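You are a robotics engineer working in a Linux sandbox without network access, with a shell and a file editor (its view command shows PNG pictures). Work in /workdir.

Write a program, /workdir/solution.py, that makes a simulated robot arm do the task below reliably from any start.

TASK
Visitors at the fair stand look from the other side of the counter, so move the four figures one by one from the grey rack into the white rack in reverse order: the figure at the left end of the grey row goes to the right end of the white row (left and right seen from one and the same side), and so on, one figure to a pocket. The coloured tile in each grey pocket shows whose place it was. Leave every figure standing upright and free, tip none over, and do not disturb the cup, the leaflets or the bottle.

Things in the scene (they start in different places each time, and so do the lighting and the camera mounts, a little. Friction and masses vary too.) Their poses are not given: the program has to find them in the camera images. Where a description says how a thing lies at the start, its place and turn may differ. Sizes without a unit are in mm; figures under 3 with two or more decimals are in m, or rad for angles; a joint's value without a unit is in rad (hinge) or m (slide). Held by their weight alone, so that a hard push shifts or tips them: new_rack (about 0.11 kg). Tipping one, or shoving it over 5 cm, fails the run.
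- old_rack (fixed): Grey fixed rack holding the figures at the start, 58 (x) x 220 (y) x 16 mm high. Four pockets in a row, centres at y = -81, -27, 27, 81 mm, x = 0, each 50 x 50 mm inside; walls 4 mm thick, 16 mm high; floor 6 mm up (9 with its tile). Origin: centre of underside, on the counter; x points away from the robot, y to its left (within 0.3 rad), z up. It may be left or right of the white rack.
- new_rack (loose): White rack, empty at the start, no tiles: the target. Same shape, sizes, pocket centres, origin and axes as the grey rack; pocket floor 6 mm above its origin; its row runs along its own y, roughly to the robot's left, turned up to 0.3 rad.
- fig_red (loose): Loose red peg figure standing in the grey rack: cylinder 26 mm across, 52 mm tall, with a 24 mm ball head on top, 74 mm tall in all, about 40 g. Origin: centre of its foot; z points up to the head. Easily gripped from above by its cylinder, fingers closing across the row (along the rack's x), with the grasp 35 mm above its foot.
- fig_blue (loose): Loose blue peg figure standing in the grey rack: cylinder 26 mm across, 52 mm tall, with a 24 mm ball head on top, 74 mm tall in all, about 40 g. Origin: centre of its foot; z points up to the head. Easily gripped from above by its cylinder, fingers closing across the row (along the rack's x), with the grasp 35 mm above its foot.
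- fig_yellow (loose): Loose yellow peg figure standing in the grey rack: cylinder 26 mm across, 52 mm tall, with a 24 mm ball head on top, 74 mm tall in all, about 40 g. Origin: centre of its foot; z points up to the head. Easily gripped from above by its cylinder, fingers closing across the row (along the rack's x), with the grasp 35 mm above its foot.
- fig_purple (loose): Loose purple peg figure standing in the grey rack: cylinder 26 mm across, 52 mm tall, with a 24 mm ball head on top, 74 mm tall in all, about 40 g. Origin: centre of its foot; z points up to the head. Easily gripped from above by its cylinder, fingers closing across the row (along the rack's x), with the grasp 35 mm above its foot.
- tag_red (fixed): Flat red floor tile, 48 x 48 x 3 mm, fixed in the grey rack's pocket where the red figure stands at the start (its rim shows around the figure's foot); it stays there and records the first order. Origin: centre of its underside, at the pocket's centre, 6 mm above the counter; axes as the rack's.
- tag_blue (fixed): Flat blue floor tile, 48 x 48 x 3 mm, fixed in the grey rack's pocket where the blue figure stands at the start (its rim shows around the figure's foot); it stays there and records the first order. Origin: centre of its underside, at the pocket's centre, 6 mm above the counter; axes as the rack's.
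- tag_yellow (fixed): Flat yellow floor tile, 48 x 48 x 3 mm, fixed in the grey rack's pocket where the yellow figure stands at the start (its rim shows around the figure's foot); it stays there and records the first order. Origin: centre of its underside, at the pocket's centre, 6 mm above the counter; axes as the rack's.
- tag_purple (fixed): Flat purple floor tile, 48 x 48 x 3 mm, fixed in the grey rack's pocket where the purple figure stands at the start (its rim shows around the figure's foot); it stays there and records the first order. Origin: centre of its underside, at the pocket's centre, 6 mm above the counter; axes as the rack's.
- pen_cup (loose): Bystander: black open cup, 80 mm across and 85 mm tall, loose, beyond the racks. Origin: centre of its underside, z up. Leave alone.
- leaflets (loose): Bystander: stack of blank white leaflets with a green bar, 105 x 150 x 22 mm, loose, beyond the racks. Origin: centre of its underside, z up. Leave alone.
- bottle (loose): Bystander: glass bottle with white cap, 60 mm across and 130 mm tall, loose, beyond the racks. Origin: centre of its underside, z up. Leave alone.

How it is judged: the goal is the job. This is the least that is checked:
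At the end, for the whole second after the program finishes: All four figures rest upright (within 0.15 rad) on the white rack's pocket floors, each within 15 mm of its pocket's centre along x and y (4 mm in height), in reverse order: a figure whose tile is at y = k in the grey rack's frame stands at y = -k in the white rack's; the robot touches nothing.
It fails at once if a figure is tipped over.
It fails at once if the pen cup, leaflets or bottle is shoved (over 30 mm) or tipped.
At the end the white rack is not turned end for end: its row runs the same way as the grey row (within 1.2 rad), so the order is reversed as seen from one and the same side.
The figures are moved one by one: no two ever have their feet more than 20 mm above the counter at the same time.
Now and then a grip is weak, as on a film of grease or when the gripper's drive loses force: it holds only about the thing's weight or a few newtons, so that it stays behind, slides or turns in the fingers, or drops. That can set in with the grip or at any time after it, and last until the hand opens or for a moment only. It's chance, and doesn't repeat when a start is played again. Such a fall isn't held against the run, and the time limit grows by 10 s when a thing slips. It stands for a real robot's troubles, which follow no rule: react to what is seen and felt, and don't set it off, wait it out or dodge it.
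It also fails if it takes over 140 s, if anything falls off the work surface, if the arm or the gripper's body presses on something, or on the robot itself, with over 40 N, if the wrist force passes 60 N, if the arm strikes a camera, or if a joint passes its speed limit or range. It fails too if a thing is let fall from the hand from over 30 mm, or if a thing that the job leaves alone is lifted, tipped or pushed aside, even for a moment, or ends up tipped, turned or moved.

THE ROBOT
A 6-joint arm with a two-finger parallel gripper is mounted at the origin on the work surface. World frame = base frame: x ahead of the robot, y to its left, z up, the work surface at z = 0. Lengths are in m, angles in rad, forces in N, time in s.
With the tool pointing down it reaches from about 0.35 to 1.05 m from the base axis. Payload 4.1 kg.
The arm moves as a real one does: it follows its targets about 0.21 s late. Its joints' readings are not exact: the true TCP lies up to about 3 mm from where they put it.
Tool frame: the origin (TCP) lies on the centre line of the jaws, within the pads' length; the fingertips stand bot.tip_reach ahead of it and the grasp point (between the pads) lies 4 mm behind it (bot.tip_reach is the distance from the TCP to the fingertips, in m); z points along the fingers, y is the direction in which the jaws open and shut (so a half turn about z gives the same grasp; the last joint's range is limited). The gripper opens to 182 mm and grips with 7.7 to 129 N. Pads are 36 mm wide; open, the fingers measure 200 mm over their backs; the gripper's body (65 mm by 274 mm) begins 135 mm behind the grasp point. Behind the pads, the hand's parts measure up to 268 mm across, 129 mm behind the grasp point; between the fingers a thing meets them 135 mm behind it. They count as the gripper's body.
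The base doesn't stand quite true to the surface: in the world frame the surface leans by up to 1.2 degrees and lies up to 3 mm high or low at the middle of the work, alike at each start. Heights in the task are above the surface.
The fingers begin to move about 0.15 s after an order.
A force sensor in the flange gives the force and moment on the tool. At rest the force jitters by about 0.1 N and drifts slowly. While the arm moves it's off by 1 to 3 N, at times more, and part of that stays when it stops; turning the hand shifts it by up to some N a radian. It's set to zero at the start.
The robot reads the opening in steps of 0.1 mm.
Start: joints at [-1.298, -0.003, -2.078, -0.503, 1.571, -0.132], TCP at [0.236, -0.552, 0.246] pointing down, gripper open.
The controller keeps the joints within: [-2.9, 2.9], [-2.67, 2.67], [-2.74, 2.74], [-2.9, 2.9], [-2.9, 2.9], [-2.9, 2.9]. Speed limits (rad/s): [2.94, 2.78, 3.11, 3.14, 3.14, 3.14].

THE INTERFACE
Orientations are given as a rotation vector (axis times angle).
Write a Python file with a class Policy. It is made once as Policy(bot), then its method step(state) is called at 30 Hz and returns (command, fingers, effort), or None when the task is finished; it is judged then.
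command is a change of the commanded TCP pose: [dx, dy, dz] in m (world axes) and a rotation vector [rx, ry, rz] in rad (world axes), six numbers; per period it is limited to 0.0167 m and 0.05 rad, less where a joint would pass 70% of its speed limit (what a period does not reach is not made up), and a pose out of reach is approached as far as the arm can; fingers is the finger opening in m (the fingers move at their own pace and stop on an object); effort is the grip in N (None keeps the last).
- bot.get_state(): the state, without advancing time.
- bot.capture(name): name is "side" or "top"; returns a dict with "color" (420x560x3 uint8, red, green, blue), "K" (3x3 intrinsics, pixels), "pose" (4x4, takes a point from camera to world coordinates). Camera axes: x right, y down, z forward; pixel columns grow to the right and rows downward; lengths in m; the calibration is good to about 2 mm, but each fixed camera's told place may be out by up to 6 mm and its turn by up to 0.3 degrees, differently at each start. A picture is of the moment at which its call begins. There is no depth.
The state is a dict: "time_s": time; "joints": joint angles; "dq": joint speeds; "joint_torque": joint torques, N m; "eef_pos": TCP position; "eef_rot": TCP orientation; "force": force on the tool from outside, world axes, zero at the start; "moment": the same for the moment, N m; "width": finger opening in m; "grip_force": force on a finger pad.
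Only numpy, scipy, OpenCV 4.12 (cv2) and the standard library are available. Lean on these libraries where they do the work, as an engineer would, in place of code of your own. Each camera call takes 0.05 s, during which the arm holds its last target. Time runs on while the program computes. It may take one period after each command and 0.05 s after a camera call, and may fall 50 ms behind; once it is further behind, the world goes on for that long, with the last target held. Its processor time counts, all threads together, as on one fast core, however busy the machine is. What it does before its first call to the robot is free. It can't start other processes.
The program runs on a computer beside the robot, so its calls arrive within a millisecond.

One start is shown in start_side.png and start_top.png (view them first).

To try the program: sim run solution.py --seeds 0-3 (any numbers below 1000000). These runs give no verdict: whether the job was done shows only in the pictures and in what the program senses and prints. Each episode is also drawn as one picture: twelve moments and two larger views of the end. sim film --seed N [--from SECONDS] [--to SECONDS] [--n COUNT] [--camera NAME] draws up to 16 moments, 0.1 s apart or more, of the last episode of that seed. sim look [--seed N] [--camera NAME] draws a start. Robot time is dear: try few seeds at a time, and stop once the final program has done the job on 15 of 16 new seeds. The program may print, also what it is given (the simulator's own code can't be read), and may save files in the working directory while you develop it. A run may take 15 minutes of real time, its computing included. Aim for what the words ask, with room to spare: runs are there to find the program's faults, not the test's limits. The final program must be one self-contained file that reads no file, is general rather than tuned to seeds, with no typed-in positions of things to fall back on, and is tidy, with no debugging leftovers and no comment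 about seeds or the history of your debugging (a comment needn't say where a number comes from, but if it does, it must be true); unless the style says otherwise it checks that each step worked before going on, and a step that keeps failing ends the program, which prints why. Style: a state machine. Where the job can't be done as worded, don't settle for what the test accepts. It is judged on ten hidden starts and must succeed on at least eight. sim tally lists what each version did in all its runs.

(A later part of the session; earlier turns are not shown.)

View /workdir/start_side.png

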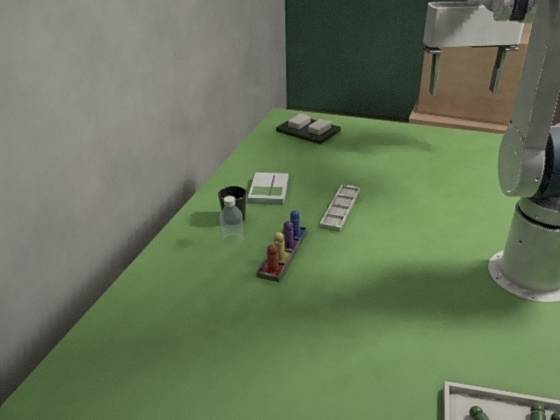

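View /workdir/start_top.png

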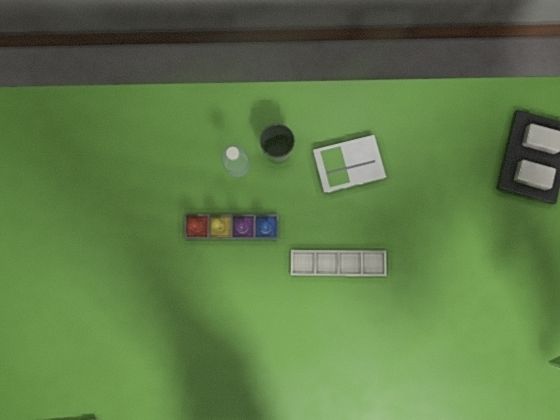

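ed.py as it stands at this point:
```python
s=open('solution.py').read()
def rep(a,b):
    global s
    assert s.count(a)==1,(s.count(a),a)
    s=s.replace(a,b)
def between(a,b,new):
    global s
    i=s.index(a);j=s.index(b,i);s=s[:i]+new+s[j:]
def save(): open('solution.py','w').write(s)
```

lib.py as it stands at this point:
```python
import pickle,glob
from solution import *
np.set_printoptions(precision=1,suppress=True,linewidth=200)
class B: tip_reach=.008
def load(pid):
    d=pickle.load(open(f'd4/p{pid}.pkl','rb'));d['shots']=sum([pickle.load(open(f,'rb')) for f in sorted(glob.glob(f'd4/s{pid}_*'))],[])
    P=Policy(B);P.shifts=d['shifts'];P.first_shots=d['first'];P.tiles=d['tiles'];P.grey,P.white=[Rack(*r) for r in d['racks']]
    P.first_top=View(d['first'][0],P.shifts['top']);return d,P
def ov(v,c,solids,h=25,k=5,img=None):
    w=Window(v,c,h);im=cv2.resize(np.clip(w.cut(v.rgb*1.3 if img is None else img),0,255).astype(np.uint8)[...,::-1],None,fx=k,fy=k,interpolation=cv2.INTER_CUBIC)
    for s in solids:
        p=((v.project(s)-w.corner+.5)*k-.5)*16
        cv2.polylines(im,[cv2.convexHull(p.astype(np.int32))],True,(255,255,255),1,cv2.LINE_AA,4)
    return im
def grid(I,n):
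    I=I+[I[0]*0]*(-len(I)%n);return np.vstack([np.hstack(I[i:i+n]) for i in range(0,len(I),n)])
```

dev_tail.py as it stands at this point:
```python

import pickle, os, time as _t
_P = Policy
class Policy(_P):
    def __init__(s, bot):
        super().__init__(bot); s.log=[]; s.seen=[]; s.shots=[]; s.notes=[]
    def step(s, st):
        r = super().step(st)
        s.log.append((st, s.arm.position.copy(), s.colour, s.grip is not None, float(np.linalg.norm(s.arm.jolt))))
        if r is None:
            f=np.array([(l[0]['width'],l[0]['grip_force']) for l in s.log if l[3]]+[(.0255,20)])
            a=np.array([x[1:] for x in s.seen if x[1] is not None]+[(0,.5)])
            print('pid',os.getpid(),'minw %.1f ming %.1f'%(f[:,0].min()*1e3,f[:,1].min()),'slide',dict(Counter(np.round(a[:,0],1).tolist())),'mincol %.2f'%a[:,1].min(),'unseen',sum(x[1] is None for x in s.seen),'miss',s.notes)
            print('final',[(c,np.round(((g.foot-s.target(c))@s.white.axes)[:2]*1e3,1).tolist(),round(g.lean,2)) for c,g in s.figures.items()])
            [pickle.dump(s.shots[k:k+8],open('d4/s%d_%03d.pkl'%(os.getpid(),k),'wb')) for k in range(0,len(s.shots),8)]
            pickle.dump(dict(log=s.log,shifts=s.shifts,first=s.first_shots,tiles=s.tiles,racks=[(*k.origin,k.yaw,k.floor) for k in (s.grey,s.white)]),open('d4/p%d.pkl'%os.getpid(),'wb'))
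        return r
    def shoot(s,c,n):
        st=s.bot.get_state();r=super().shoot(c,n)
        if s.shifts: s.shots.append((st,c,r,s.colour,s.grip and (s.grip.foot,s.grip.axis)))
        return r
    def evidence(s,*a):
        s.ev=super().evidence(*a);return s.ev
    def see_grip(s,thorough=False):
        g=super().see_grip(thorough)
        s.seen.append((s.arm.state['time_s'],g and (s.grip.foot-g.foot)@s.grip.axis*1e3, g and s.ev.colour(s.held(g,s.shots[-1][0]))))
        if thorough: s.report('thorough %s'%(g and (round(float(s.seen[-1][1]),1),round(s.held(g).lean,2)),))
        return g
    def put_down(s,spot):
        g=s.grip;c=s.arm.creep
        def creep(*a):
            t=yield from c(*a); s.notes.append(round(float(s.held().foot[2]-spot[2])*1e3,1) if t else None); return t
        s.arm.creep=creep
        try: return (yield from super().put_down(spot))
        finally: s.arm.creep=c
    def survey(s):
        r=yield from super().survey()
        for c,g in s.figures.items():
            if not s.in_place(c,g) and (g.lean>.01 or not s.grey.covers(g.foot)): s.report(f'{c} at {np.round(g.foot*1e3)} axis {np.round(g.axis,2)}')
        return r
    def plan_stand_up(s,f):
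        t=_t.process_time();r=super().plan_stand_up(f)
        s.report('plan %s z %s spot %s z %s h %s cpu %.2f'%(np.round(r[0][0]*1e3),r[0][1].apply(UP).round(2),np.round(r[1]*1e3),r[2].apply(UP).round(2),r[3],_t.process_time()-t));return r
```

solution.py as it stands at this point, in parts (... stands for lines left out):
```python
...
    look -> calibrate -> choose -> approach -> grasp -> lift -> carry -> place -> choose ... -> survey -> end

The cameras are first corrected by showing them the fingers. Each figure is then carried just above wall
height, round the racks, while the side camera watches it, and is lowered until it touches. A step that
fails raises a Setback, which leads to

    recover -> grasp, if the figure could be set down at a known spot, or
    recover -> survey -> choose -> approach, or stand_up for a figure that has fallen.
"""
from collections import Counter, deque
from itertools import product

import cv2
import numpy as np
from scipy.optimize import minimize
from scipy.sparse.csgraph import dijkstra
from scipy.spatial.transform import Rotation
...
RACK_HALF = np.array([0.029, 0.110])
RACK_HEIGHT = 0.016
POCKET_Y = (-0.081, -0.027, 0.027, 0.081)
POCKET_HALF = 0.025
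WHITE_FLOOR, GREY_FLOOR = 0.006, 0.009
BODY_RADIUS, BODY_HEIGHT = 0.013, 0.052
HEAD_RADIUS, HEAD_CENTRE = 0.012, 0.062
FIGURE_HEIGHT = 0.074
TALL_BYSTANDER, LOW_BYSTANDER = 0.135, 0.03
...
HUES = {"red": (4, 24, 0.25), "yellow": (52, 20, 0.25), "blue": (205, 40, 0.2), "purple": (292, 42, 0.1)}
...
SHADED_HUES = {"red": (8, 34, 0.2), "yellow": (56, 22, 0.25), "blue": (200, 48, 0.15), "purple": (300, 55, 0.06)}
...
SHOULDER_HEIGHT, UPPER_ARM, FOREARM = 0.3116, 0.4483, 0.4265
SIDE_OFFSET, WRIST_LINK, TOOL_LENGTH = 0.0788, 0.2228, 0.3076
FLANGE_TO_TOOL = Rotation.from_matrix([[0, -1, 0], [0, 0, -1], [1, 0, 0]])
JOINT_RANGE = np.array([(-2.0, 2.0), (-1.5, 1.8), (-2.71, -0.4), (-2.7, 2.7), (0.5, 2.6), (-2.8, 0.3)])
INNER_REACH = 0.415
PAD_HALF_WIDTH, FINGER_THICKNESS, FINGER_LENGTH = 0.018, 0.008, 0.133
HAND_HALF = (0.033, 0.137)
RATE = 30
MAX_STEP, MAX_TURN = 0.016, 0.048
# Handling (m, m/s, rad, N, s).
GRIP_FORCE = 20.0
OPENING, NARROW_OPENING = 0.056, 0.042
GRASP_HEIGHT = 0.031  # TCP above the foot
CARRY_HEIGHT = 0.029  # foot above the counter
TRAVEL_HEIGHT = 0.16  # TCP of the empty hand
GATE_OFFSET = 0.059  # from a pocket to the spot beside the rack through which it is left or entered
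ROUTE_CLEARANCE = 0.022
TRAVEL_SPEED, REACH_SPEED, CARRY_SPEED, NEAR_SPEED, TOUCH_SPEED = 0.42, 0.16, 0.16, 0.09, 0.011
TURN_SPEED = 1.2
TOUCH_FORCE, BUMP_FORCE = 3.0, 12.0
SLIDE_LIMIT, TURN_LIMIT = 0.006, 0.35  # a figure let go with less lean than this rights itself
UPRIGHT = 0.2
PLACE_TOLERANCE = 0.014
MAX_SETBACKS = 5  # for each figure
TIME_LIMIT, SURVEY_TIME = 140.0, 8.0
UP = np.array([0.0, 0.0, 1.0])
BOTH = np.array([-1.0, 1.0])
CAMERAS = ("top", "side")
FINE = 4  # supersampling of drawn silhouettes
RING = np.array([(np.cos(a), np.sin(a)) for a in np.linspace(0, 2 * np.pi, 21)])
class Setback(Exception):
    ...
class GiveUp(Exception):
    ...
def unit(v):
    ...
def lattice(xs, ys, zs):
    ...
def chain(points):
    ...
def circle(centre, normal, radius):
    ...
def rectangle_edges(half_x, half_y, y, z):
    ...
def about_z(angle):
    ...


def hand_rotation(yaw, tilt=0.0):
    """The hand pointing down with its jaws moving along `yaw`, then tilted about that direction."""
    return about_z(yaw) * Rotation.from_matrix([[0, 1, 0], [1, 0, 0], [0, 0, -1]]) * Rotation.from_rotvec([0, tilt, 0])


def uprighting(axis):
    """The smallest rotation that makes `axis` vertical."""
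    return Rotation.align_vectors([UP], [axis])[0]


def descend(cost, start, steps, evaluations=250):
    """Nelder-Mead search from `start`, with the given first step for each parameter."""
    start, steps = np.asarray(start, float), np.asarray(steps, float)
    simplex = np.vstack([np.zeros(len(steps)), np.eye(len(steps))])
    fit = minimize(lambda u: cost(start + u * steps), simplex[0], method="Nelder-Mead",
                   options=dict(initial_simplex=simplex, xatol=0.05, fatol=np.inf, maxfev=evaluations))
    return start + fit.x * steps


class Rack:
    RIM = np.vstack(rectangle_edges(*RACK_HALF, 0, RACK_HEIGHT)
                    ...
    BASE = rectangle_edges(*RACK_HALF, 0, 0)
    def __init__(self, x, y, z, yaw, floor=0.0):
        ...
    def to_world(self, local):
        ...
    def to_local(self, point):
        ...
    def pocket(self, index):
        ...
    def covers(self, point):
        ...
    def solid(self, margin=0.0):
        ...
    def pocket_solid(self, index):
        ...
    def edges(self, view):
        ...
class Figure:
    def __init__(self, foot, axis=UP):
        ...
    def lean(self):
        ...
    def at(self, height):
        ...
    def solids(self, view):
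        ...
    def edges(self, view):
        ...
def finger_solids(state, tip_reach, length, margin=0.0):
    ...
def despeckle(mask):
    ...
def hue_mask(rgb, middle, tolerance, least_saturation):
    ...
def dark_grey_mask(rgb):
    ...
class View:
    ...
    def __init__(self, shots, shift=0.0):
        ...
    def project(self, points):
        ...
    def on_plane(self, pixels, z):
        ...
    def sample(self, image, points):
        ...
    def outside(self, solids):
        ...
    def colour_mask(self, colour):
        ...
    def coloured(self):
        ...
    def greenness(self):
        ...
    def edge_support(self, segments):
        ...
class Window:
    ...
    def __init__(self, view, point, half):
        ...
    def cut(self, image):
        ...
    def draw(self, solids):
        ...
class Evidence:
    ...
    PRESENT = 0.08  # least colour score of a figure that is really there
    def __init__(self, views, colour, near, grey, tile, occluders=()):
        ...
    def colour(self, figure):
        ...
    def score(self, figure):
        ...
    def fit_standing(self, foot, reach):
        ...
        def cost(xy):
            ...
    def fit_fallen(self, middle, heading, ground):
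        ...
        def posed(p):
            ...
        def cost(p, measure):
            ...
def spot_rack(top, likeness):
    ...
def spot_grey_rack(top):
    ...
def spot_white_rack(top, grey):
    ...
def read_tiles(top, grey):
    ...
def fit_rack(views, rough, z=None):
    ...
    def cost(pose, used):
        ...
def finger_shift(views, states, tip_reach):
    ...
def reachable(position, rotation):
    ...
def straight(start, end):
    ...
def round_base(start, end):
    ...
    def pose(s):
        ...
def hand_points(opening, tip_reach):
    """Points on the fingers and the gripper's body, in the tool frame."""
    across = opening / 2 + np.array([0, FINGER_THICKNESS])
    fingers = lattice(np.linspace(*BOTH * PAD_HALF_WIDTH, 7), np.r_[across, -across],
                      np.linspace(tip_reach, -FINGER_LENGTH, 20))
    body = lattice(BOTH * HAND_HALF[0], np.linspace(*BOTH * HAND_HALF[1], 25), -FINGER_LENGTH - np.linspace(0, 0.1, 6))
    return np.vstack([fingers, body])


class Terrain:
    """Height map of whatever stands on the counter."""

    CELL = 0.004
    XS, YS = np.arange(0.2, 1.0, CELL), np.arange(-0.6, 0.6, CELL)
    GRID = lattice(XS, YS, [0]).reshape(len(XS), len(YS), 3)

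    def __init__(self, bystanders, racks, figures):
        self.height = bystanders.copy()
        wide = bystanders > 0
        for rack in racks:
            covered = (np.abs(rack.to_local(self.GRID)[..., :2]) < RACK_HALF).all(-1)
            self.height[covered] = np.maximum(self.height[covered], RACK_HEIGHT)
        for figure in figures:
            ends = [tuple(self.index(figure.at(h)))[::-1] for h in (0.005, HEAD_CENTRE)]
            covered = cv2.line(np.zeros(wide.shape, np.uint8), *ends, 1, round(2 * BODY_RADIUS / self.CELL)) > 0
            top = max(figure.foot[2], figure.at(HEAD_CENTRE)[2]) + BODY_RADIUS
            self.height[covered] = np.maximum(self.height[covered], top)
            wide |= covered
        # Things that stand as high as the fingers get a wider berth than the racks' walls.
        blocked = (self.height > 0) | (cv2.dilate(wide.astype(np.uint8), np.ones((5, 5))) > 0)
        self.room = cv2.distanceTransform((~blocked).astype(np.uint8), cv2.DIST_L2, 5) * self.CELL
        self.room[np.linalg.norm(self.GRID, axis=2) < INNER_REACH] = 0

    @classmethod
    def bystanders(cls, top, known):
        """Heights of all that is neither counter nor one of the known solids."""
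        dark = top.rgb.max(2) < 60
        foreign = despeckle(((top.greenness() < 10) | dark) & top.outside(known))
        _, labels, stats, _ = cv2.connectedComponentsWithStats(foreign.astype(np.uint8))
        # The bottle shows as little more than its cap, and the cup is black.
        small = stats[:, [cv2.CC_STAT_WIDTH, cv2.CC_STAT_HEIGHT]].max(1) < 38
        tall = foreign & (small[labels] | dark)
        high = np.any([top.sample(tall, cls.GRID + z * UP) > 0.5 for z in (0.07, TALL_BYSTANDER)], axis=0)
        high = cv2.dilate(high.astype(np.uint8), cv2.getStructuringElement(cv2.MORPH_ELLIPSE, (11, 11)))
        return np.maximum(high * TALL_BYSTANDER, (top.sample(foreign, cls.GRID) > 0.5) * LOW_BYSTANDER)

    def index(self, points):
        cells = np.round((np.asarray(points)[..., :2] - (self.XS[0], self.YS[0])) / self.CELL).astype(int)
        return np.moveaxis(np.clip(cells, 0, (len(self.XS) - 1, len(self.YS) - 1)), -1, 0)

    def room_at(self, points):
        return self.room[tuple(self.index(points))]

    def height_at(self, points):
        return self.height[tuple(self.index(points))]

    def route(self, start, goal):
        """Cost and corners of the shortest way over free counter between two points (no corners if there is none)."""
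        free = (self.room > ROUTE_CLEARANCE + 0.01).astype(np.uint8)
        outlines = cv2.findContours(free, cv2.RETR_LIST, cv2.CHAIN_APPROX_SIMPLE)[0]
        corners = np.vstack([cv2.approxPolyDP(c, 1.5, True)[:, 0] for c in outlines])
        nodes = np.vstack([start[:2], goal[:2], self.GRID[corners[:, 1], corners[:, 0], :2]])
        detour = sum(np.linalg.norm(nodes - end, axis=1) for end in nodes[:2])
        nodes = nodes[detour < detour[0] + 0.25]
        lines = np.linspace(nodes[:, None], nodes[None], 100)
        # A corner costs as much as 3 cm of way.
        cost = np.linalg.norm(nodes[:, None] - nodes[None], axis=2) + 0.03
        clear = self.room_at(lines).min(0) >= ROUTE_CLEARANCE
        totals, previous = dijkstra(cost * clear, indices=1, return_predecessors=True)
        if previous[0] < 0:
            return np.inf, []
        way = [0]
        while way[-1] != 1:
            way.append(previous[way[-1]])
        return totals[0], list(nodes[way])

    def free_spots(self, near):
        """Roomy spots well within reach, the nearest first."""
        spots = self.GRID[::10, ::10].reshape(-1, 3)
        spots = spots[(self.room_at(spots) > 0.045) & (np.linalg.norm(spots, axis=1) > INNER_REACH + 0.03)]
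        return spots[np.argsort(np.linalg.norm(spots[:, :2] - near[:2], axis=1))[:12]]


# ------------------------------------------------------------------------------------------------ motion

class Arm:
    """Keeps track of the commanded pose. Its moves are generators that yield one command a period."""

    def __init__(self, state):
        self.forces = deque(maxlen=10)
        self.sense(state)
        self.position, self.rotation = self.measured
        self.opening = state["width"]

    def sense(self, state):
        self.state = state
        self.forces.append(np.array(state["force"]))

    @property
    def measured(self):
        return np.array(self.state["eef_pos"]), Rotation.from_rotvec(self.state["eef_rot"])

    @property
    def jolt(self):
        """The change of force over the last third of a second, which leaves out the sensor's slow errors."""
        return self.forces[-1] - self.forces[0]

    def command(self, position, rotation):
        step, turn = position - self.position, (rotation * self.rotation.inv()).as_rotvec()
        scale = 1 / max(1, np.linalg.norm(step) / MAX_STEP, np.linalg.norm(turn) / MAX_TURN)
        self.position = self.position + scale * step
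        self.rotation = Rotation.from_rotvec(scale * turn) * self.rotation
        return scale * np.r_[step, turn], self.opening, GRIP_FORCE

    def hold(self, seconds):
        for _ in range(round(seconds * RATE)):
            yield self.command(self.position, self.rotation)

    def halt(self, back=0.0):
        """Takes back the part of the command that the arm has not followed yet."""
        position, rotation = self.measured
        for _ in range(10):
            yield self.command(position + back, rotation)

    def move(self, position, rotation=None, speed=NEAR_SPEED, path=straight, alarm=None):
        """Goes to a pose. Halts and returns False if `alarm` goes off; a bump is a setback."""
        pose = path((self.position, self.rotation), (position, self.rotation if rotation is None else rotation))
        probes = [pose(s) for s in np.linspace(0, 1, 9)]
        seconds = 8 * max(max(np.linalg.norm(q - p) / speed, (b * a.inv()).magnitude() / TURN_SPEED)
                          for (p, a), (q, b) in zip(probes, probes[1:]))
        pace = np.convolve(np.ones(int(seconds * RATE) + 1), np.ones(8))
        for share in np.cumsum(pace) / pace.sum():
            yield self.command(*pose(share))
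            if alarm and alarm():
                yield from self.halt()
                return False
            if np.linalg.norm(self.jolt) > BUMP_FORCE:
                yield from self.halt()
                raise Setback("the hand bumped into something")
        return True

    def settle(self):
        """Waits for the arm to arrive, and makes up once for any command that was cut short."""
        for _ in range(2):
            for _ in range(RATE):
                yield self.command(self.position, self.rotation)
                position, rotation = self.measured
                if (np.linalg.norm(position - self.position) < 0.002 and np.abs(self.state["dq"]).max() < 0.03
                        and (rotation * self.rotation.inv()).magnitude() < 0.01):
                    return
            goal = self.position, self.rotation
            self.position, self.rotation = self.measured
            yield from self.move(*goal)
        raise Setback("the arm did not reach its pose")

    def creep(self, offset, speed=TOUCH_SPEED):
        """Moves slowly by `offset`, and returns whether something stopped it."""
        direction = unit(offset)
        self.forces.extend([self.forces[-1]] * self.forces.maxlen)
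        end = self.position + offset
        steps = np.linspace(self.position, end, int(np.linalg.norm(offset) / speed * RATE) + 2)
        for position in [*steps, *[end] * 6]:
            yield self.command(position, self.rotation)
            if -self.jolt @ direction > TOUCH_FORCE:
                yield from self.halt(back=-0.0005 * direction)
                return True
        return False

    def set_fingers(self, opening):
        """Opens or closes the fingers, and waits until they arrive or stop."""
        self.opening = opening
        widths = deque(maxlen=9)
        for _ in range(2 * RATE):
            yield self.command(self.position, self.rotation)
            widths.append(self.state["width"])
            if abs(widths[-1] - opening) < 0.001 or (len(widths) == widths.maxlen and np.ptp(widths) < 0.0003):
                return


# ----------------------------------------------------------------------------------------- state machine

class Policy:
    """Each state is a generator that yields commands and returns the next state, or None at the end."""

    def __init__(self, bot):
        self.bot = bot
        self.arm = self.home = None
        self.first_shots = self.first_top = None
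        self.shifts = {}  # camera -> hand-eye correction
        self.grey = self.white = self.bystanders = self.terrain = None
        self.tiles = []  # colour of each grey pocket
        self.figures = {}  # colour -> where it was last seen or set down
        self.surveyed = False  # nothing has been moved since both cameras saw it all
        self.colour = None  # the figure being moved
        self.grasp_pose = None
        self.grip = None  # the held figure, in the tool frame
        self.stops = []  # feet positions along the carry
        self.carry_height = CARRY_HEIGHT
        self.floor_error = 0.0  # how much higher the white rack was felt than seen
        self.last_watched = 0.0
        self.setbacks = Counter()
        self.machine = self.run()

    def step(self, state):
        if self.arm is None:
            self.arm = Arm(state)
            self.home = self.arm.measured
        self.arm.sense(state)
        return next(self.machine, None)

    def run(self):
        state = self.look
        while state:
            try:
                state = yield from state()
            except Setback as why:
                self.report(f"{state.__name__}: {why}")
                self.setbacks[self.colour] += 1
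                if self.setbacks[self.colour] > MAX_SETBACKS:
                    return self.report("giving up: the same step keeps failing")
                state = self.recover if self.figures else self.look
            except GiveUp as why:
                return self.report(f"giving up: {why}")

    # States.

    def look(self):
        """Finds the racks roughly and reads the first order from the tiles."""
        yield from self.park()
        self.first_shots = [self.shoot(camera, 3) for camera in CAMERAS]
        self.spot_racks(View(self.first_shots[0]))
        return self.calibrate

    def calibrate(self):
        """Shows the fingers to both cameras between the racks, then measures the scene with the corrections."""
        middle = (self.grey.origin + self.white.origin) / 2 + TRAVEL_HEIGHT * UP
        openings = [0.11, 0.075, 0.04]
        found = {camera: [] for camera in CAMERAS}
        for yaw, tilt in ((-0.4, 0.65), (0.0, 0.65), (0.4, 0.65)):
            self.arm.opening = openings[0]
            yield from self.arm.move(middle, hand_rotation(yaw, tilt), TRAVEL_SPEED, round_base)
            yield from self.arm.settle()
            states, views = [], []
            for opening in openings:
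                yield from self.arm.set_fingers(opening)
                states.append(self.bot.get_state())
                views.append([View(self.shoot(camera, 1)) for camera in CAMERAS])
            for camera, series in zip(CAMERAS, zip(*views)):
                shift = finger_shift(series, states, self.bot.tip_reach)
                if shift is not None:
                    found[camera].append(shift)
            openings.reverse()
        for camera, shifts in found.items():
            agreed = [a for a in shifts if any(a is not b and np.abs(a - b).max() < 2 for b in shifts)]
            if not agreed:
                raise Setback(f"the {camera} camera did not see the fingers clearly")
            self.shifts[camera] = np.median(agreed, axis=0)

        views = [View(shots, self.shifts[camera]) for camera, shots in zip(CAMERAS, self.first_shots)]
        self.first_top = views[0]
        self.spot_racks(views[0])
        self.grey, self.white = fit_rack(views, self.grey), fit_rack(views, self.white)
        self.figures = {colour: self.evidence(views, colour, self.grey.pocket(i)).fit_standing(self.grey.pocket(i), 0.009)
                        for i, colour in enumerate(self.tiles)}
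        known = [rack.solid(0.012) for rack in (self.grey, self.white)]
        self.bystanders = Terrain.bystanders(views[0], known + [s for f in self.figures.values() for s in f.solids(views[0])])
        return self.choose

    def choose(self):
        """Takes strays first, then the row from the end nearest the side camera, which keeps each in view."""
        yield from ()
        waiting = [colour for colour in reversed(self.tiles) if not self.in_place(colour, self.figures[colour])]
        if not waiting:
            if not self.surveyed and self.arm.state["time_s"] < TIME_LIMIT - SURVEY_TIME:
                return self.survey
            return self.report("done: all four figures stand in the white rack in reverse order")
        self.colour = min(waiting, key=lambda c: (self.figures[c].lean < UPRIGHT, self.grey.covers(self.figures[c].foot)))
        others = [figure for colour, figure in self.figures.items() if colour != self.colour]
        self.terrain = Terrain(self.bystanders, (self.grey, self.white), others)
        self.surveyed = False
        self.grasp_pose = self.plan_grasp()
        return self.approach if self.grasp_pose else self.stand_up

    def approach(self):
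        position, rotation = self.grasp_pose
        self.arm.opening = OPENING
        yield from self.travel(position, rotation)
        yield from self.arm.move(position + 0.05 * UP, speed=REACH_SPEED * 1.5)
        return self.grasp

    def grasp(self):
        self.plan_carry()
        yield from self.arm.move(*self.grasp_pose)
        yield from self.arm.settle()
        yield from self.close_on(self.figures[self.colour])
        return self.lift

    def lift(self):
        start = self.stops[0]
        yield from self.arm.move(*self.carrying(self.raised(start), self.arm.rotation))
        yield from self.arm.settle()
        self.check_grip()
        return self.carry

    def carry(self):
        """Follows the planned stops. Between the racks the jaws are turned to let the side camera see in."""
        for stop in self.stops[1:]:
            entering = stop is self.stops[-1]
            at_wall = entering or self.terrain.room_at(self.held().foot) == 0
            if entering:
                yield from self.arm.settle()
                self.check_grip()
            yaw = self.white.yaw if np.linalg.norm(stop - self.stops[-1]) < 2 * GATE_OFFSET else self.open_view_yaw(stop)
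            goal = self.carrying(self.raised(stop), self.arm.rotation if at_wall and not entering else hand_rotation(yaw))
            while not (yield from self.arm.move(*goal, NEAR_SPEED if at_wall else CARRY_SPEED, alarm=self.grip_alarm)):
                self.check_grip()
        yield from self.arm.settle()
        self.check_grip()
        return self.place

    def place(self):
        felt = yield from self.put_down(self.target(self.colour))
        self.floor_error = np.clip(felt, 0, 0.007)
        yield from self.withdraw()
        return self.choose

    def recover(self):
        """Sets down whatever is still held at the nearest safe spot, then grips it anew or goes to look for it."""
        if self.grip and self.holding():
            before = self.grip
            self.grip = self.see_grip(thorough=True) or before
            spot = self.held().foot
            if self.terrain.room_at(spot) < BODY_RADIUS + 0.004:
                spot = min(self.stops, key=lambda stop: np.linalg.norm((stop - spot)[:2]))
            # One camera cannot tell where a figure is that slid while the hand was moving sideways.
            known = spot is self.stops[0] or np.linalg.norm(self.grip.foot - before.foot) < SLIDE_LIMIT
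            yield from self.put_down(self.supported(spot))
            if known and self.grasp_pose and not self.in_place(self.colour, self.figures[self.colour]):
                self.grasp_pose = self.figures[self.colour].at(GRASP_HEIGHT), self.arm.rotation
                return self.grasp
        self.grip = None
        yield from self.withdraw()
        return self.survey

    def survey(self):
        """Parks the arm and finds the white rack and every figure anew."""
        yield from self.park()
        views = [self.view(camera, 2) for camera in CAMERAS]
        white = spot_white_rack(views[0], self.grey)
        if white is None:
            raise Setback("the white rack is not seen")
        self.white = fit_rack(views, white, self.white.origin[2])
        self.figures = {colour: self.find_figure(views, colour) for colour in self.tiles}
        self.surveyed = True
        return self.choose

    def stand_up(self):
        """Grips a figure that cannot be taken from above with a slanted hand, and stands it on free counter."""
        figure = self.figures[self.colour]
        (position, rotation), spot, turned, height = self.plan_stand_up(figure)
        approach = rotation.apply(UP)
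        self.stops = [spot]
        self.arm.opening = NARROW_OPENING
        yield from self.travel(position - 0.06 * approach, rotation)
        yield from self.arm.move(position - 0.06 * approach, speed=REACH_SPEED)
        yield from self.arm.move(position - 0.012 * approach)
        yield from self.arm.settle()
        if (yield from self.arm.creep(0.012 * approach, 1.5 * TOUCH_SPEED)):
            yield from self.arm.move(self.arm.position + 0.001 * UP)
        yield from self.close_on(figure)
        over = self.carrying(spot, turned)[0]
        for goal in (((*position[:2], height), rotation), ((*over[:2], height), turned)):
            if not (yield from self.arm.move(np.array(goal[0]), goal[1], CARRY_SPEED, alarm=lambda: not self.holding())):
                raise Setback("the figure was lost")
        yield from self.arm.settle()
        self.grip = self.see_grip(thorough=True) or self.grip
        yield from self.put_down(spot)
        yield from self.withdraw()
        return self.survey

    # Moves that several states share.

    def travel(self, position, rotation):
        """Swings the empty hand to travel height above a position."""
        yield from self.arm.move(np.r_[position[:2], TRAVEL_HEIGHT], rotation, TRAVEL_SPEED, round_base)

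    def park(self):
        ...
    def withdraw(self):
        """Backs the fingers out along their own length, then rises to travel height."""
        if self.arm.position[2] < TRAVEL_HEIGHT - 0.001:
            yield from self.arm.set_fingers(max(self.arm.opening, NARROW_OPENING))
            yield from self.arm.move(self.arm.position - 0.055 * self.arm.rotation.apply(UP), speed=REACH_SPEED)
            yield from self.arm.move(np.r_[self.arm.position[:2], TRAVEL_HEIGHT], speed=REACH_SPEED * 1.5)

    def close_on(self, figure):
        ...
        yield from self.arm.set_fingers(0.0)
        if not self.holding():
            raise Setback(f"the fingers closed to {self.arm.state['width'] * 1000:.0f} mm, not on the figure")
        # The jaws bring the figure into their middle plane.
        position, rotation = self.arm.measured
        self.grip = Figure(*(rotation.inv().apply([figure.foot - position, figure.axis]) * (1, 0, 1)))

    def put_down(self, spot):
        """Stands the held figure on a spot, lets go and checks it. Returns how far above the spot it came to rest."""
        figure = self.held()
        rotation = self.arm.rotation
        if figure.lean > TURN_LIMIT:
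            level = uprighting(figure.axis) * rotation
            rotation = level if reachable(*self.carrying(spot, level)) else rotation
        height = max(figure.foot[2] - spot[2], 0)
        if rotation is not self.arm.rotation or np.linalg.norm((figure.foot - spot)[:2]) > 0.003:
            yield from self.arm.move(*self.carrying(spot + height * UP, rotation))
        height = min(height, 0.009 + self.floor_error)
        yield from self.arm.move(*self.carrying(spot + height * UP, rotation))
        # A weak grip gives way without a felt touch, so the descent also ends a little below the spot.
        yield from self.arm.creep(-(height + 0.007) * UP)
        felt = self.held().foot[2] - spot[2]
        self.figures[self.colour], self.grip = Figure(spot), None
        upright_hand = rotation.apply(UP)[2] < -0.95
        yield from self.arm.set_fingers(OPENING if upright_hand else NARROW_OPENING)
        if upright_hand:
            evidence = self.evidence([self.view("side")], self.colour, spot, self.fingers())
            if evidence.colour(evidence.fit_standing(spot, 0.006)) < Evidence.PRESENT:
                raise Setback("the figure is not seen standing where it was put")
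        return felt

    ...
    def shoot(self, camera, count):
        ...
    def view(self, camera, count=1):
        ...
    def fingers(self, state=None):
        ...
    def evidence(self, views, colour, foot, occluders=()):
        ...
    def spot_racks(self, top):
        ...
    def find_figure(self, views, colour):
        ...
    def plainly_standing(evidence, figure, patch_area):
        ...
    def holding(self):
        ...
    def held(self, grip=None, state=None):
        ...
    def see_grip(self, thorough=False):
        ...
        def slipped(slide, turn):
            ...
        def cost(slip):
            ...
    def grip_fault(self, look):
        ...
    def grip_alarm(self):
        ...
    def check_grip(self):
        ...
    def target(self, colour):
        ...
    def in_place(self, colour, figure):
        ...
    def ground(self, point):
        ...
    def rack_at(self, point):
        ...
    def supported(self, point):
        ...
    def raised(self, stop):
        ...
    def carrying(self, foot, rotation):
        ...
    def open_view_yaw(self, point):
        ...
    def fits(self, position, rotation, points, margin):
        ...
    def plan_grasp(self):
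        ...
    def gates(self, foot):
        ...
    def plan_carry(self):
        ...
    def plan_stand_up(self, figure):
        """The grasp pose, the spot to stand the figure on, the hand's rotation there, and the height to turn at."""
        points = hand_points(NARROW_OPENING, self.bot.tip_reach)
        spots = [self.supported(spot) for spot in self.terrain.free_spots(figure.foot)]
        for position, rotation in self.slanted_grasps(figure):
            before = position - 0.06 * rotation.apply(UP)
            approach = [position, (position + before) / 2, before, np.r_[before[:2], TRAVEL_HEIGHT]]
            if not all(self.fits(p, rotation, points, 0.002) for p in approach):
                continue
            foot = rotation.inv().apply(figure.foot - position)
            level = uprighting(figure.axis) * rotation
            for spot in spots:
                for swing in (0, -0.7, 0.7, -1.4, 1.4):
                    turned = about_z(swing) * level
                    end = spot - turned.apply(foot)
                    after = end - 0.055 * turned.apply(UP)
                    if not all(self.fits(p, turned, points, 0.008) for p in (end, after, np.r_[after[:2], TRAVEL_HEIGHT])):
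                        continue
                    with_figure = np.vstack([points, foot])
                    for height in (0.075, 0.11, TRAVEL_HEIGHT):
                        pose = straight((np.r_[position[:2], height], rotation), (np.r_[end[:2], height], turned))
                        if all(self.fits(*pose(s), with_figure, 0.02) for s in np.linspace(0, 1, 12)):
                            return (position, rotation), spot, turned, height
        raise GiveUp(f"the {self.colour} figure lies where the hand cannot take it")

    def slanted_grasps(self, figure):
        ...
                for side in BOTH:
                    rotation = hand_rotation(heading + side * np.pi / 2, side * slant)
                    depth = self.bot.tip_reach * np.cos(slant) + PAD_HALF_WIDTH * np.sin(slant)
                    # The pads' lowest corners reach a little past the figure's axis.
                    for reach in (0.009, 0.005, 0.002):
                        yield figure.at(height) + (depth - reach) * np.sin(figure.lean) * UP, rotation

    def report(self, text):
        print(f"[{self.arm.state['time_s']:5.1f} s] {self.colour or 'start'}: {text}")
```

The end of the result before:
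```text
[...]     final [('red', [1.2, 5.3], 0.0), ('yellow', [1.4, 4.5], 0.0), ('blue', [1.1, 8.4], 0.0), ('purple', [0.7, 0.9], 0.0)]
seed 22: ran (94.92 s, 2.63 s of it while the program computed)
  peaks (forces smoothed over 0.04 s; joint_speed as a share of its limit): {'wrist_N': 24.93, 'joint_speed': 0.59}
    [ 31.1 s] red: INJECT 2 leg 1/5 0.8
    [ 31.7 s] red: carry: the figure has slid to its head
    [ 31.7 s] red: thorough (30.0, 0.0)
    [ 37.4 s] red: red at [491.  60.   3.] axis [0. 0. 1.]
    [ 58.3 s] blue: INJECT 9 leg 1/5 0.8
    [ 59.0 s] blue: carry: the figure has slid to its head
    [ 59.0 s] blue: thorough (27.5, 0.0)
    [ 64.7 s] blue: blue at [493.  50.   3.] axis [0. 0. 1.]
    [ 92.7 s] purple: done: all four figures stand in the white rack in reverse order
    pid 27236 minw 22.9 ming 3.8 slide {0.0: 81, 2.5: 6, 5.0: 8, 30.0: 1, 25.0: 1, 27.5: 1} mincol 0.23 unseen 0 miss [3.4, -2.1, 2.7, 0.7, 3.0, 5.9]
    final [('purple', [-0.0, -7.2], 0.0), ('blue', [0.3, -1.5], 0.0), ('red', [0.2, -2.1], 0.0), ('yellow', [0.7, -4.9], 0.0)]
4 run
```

```bash
cd /workdir; python3 - <<'E'
from ed import *
rep("def put_down(self, spot):","def put_down(self, spot, doubt):")
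rep('''        """Stands the held figure on a spot, lets go and checks it. Returns how far above the spot it came to rest."""''',
'''        """Stands the held figure on a spot, lets go and checks it. Returns how far above the spot it came to rest.

        The last `doubt` of the way down is felt for slowly.
        """''')
rep("min(height, 0.009 + self.floor_error)","min(height, doubt)")
rep("self.put_down(self.target(self.colour))","self.put_down(self.target(self.colour), 0.009 + self.floor_error)")
rep("self.put_down(self.supported(spot))","self.put_down(self.supported(spot), CARRY_HEIGHT)")
rep("yield from self.put_down(spot)\n","yield from self.put_down(spot, 0.015)\n")
save()
s=open('dev_tail.py').read().replace("def put_down(s,spot)","def put_down(s,spot,d)").replace("super().put_down(spot)","super().put_down(spot,d)")
open('dev_tail.py','w').write(s)
E
cat > t6.py <<'E'
from lib import *
import time
rng=np.random.default_rng(0);res=[];T=[]
for f in sorted(glob.glob('data/g*')):
    d=pickle.load(open(f,'rb'));P=Policy(B);P.first_shots=[d[c] for c in CAMERAS];top=View(d['top']);P.spot_racks(top)
    P.figures={c:Figure(P.grey.pocket(i)) for i,c in enumerate(P.tiles)}
    P.bystanders=Terrain.bystanders(top,[r.solid(.012) for r in(P.grey,P.white)]+[s for f in P.figures.values() for s in f.solids(top)])
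    for c in P.tiles[::-1]:
        P.colour=c;P.terrain=Terrain(P.bystanders,(P.grey,P.white),[g for k,g in P.figures.items() if k!=c]);P.plan_carry()
        for _ in range(3):
            if len(P.stops)<4: break
            k=rng.integers(1,len(P.stops)-2);u=rng.uniform();p=P.stops[k]*(1-u)+u*P.stops[k+1]+np.r_[rng.normal(0,.015,2),.013]
            a=rng.uniform(0,6.28);g=Figure(p,(np.cos(a),np.sin(a),0))
            side=np.cross(g.axis,UP)*.012
            if max(P.terrain.height_at(g.at(h)+s*side) for h in np.linspace(0,.074,8) for s in(-1,0,1))>0: continue
            t=time.time()
            try: P.plan_stand_up(g);ok=1
            except GiveUp: ok=0
            T.append(time.time()-t)
            res.append((ok,np.hypot(*p[:2]),g.axis@unit(p*(1,1,0)),min(P.terrain.room_at(g.at(h)) for h in(.02,.04))))
        P.figures[c]=Figure(P.target(c))
res=np.array(res);print(len(res),res[:,0].mean(),max(T));np.set_printoptions(precision=3);print(res[res[:,0]==0][:,1:])
E
python3 t6.py
```

```text
217 0.631336405529954 0.05536675453186035
[[ 0.488 -0.544  0.041]
 [ 0.458 -0.684  0.069]
 [ 0.485 -0.987  0.091]
 [ 0.471 -0.54   0.102]
 [ 0.429 -0.958  0.   ]
 [ 0.475 -1.     0.051]
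 [ 0.498 -0.889  0.074]
 [ 0.446 -0.7    0.066]
 [ 0.428 -0.751  0.   ]
 [ 0.562  0.924  0.084]
 [ 0.57   0.87   0.087]
 [ 0.474 -1.     0.094]
 [ 0.43  -0.999  0.   ]
 [ 0.561 -0.988  0.042]
 [ 0.511 -0.888  0.131]
 [ 0.477 -0.968  0.151]
 [ 0.436 -0.867  0.   ]
 [ 0.544  0.849  0.048]
 [ 0.504 -0.853  0.039]
 [ 0.502 -0.847  0.044]
 [ 0.51   0.195  0.018]
 [ 0.469 -0.773  0.065]
 [ 0.582  0.048  0.024]
 [ 0.442 -0.541  0.104]
 [ 0.495 -0.595  0.038]
 [ 0.464 -0.919  0.056]
 [ 0.447 -0.894  0.   ]
 [ 0.525 -0.799  0.014]
 [ 0.398 -0.977  0.   ]
 [ 0.466 -0.841  0.072]
 [ 0.515 -0.831  0.034]
 [ 0.562  0.086  0.059]
 [ 0.547  0.007  0.025]
 [ 0.447 -0.867  0.   ]
 [ 0.476 -0.858  0.052]
 [ 0.422 -0.792  0.   ]
 [ 0.46  -0.518  0.046]
 [ 0.45   0.065  0.02 ]
 [ 0.444 -0.543  0.062]
 [ 0.488 -1.     0.036]
 [ 0.446 -0.545  0.06 ]
 [ 0.468 -0.771  0.044]
 [ 0.458 -0.938  0.059]
 [ 0.522 -0.935  0.082]
 [ 0.509 -0.995  0.124]
 [ 0.466  0.999  0.021]
 [ 0.485 -0.621  0.051]
 [ 0.423 -1.     0.   ]
 [ 0.462 -0.726  0.029]
 [ 0.449  0.219  0.024]
 [ 0.482 -0.164  0.02 ]
 [ 0.423 -0.546  0.   ]
 [ 0.472 -0.987  0.082]
 [ 0.454 -0.856  0.056]
 [ 0.525  0.385  0.078]
 [ 0.493 -0.98   0.056]
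 [ 0.512 -0.999  0.07 ]
 [ 0.488 -0.889  0.09 ]
 [ 0.424 -0.535  0.   ]
 [ 0.485 -0.867  0.064]
 [ 0.554  0.997  0.035]
 [ 0.451 -0.998  0.   ]
 [ 0.533  0.017  0.088]
 [ 0.468 -0.897  0.048]
 [ 0.474 -0.988  0.04 ]
 [ 0.484 -0.998  0.064]
 [ 0.474 -0.984  0.065]
 [ 0.497 -0.818  0.056]
 [ 0.543  0.899  0.092]
 [ 0.542 -0.834  0.042]
 [ 0.579  0.949  0.064]
 [ 0.547  0.385  0.076]
 [ 0.472 -0.911  0.051]
 [ 0.562  0.539  0.045]
 [ 0.491 -0.799  0.056]
 [ 0.436 -0.982  0.   ]
 [ 0.445 -0.949  0.   ]
 [ 0.477 -0.83   0.054]
 [ 0.451 -0.758  0.062]
 [ 0.518 -1.     0.124]]
```

```bash
cd /workdir; python3 - <<'E'
from ed import *
between('    def stand_up(self)','    # Moves that several','''    def rescue(self):
        """Takes a figure that cannot be carried as it is, and stands it (or first lays it) on free counter."""
        figure = self.figures[self.colour]
        (position, rotation), goal, turned, height = self.plan_rescue(figure)
        along = rotation.apply(UP)
        self.stops = [self.supported(goal.foot)]
        self.arm.opening = NARROW_OPENING
        yield from self.travel(position - BACK_OFF * along, rotation)
        yield from self.arm.move(position - BACK_OFF * along, speed=REACH_SPEED)
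        yield from self.arm.move(position - 0.012 * along)
        yield from self.arm.settle()
        if (yield from self.arm.creep(0.012 * along, 1.5 * TOUCH_SPEED)):
            yield from self.arm.move(self.arm.position + 0.001 * UP)
        yield from self.close_on(figure)
        end = self.carrying(goal.foot, turned)[0]
        for pose in ((np.r_[position[:2], height], rotation), (np.r_[end[:2], height], turned)):
            if not (yield from self.arm.move(*pose, CARRY_SPEED, alarm=lambda: not self.holding())):
                raise Setback("the figure was lost")
        if goal.lean < UPRIGHT:
            yield from self.arm.settle()
            self.grip = self.see_grip(thorough=True) or self.grip
            yield from self.put_down(goal.foot, 0.015)
        else:
            yield from self.arm.move(end + 0.009 * UP)
            yield from self.arm.creep(-0.014 * UP)
            self.grip = None
        yield from self.withdraw()
        return self.survey

''')
between('    def plan_stand_up(','    def report(','''    def plan_rescue(self, figure):
        """The grasp pose, the pose to leave the figure in, the hand's rotation there, and the height to turn at."""
        points = hand_points(NARROW_OPENING, self.bot.tip_reach)
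        spots = [self.supported(spot) for spot in self.terrain.free_spots(figure.foot)]

        def enterable(position, rotation, margin):
            before = position - BACK_OFF * rotation.apply(UP)
            way = (position, (position + before) / 2, before, np.r_[before[:2], TRAVEL_HEIGHT])
            return all(self.fits(p, rotation, points, margin) for p in way)

        # To stand a figure up, the hand starts by leaning towards its head by about half the figure's lean.
        fallen = figure.lean > UPRIGHT
        options = [(True, figure.lean * np.array([0.45, 0.3, 0.6]) if fallen else (0.35, 0.6))]
        if fallen:
            options.append((False, (0.0, -0.3, 0.3, -0.6, 0.6)))
        for stand, slants in options:
            grasps = (grasp for grasp in self.slanted_grasps(figure, slants) if enterable(*grasp, 0.002))
            for position, rotation in islice(grasps, 6):
                foot = rotation.inv().apply(figure.foot - position)
                for spot in spots:
                    for goal, turn in (standing_poses if stand else lying_poses)(figure, spot):
                        turned = turn * rotation
                        end = goal.foot - turned.apply(foot)
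                        if not enterable(end, turned, 0.008 if stand else 0.0):
                            continue
                        for height in (0.075, 0.115, TRAVEL_HEIGHT):
                            pose = straight((np.r_[position[:2], height], rotation), (np.r_[end[:2], height], turned))
                            if all(self.fits(*pose(s), np.vstack([points, foot]), 0.02) for s in np.linspace(0, 1, 12)):
                                return (position, rotation), goal, turned, height
        raise GiveUp(f"the {self.colour} figure lies where the hand cannot take it")

    def slanted_grasps(self, figure, slants):
        """Grasps across the body with the hand leaning towards the head, or outwards if the figure is upright."""
        towards = figure.axis if figure.lean > UPRIGHT else figure.foot
        heading = np.arctan2(towards[1], towards[0])
        # `reach` is how far the pads' lowest corners get past the axis of a lying figure.
        for reach, height, slant, side in product((0.009, 0.005, 0.002), (0.03, 0.04, 0.02), slants, BOTH):
            depth = self.bot.tip_reach * np.cos(slant) + PAD_HALF_WIDTH * abs(np.sin(slant))
            yield (figure.at(height) + (depth - reach) * np.sin(figure.lean) * UP,
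                   hand_rotation(heading + side * np.pi / 2, side * slant))

''')
rep('''class Terrain:
''','''def standing_poses(figure, spot):
    """The figure upright on a spot, with each of several rotations that get it there."""
    return [(Figure(spot), about_z(swing) * aligning(figure.axis, UP)) for swing in (0, -0.7, 0.7, -1.4, 1.4, -2.1, 2.1)]


def lying_poses(figure, spot):
    """The figure lying on a spot across the arm's reach, where the hand has room to lean, and the rotations to it."""
    flat = unit(figure.axis * (1, 1, 0))
    across = unit(np.cross(UP, spot))
    poses = []
    for axis in sorted((across, -across), key=lambda a: -a @ flat):
        turn = about_z(np.arctan2(np.cross(flat, axis)[2], flat @ axis)) * aligning(figure.axis, flat)
        poses.append((Figure(spot + BODY_RADIUS * UP - axis * FIGURE_HEIGHT / 2, axis), turn))
    return poses


class Terrain:
''')
between('def uprighting','def descend','''def aligning(axis, direction):
    """The smallest rotation that turns `axis` into `direction`."""
    return Rotation.align_vectors([direction], [axis])[0]


''')
rep("uprighting(figure.axis) * rotation","aligning(figure.axis, UP) * rotation")
rep("import product","import islice, product")
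rep("else self.stand_up","else self.rescue")
rep("or stand_up for","or rescue for")
rep("self.arm.position - 0.055 * self.arm","self.arm.position - BACK_OFF * self.arm")
rep("ROUTE_CLEARANCE = ","BACK_OFF = 0.058  # along the fingers, to get them clear of a figure\nROUTE_CLEARANCE = ")
rep("self.room_at(spots) > 0.045) & (np.linalg.norm(spots, axis=1) > INNER_REACH + 0.03)","self.room_at(spots) > 0.055) & (np.linalg.norm(spots, axis=1) > INNER_REACH + 0.04)")
rep("axis=1))[:12]]","axis=1))[:12:2]]")
save()
s=open('dev_tail.py').read().replace("plan_stand_up","plan_rescue").replace("np.round(r[1]*1e3)","(np.round(r[1].foot*1e3),r[1].axis.round(1))")
open('dev_tail.py','w').write(s)
s=open('t6.py').read().replace("try: P.plan_stand_up(g);ok=1","""try:
                r=P.plan_rescue(g);ok=1
                if r[1].lean>1: ok=2 if P.plan_rescue(r[1])[1].lean<.1 else 3""").replace("res[:,0].mean()","np.bincount(res[:,0].astype(int))")
open('t6.py','w').write(s)
E
python3 t6.py
```

```text
217 [  6 114  89   8] 0.048296451568603516
[[ 0.51   0.195  0.018]
 [ 0.525 -0.799  0.014]
 [ 0.45   0.065  0.02 ]
 [ 0.466  0.999  0.021]
 [ 0.449  0.219  0.024]
 [ 0.482 -0.164  0.02 ]]
```

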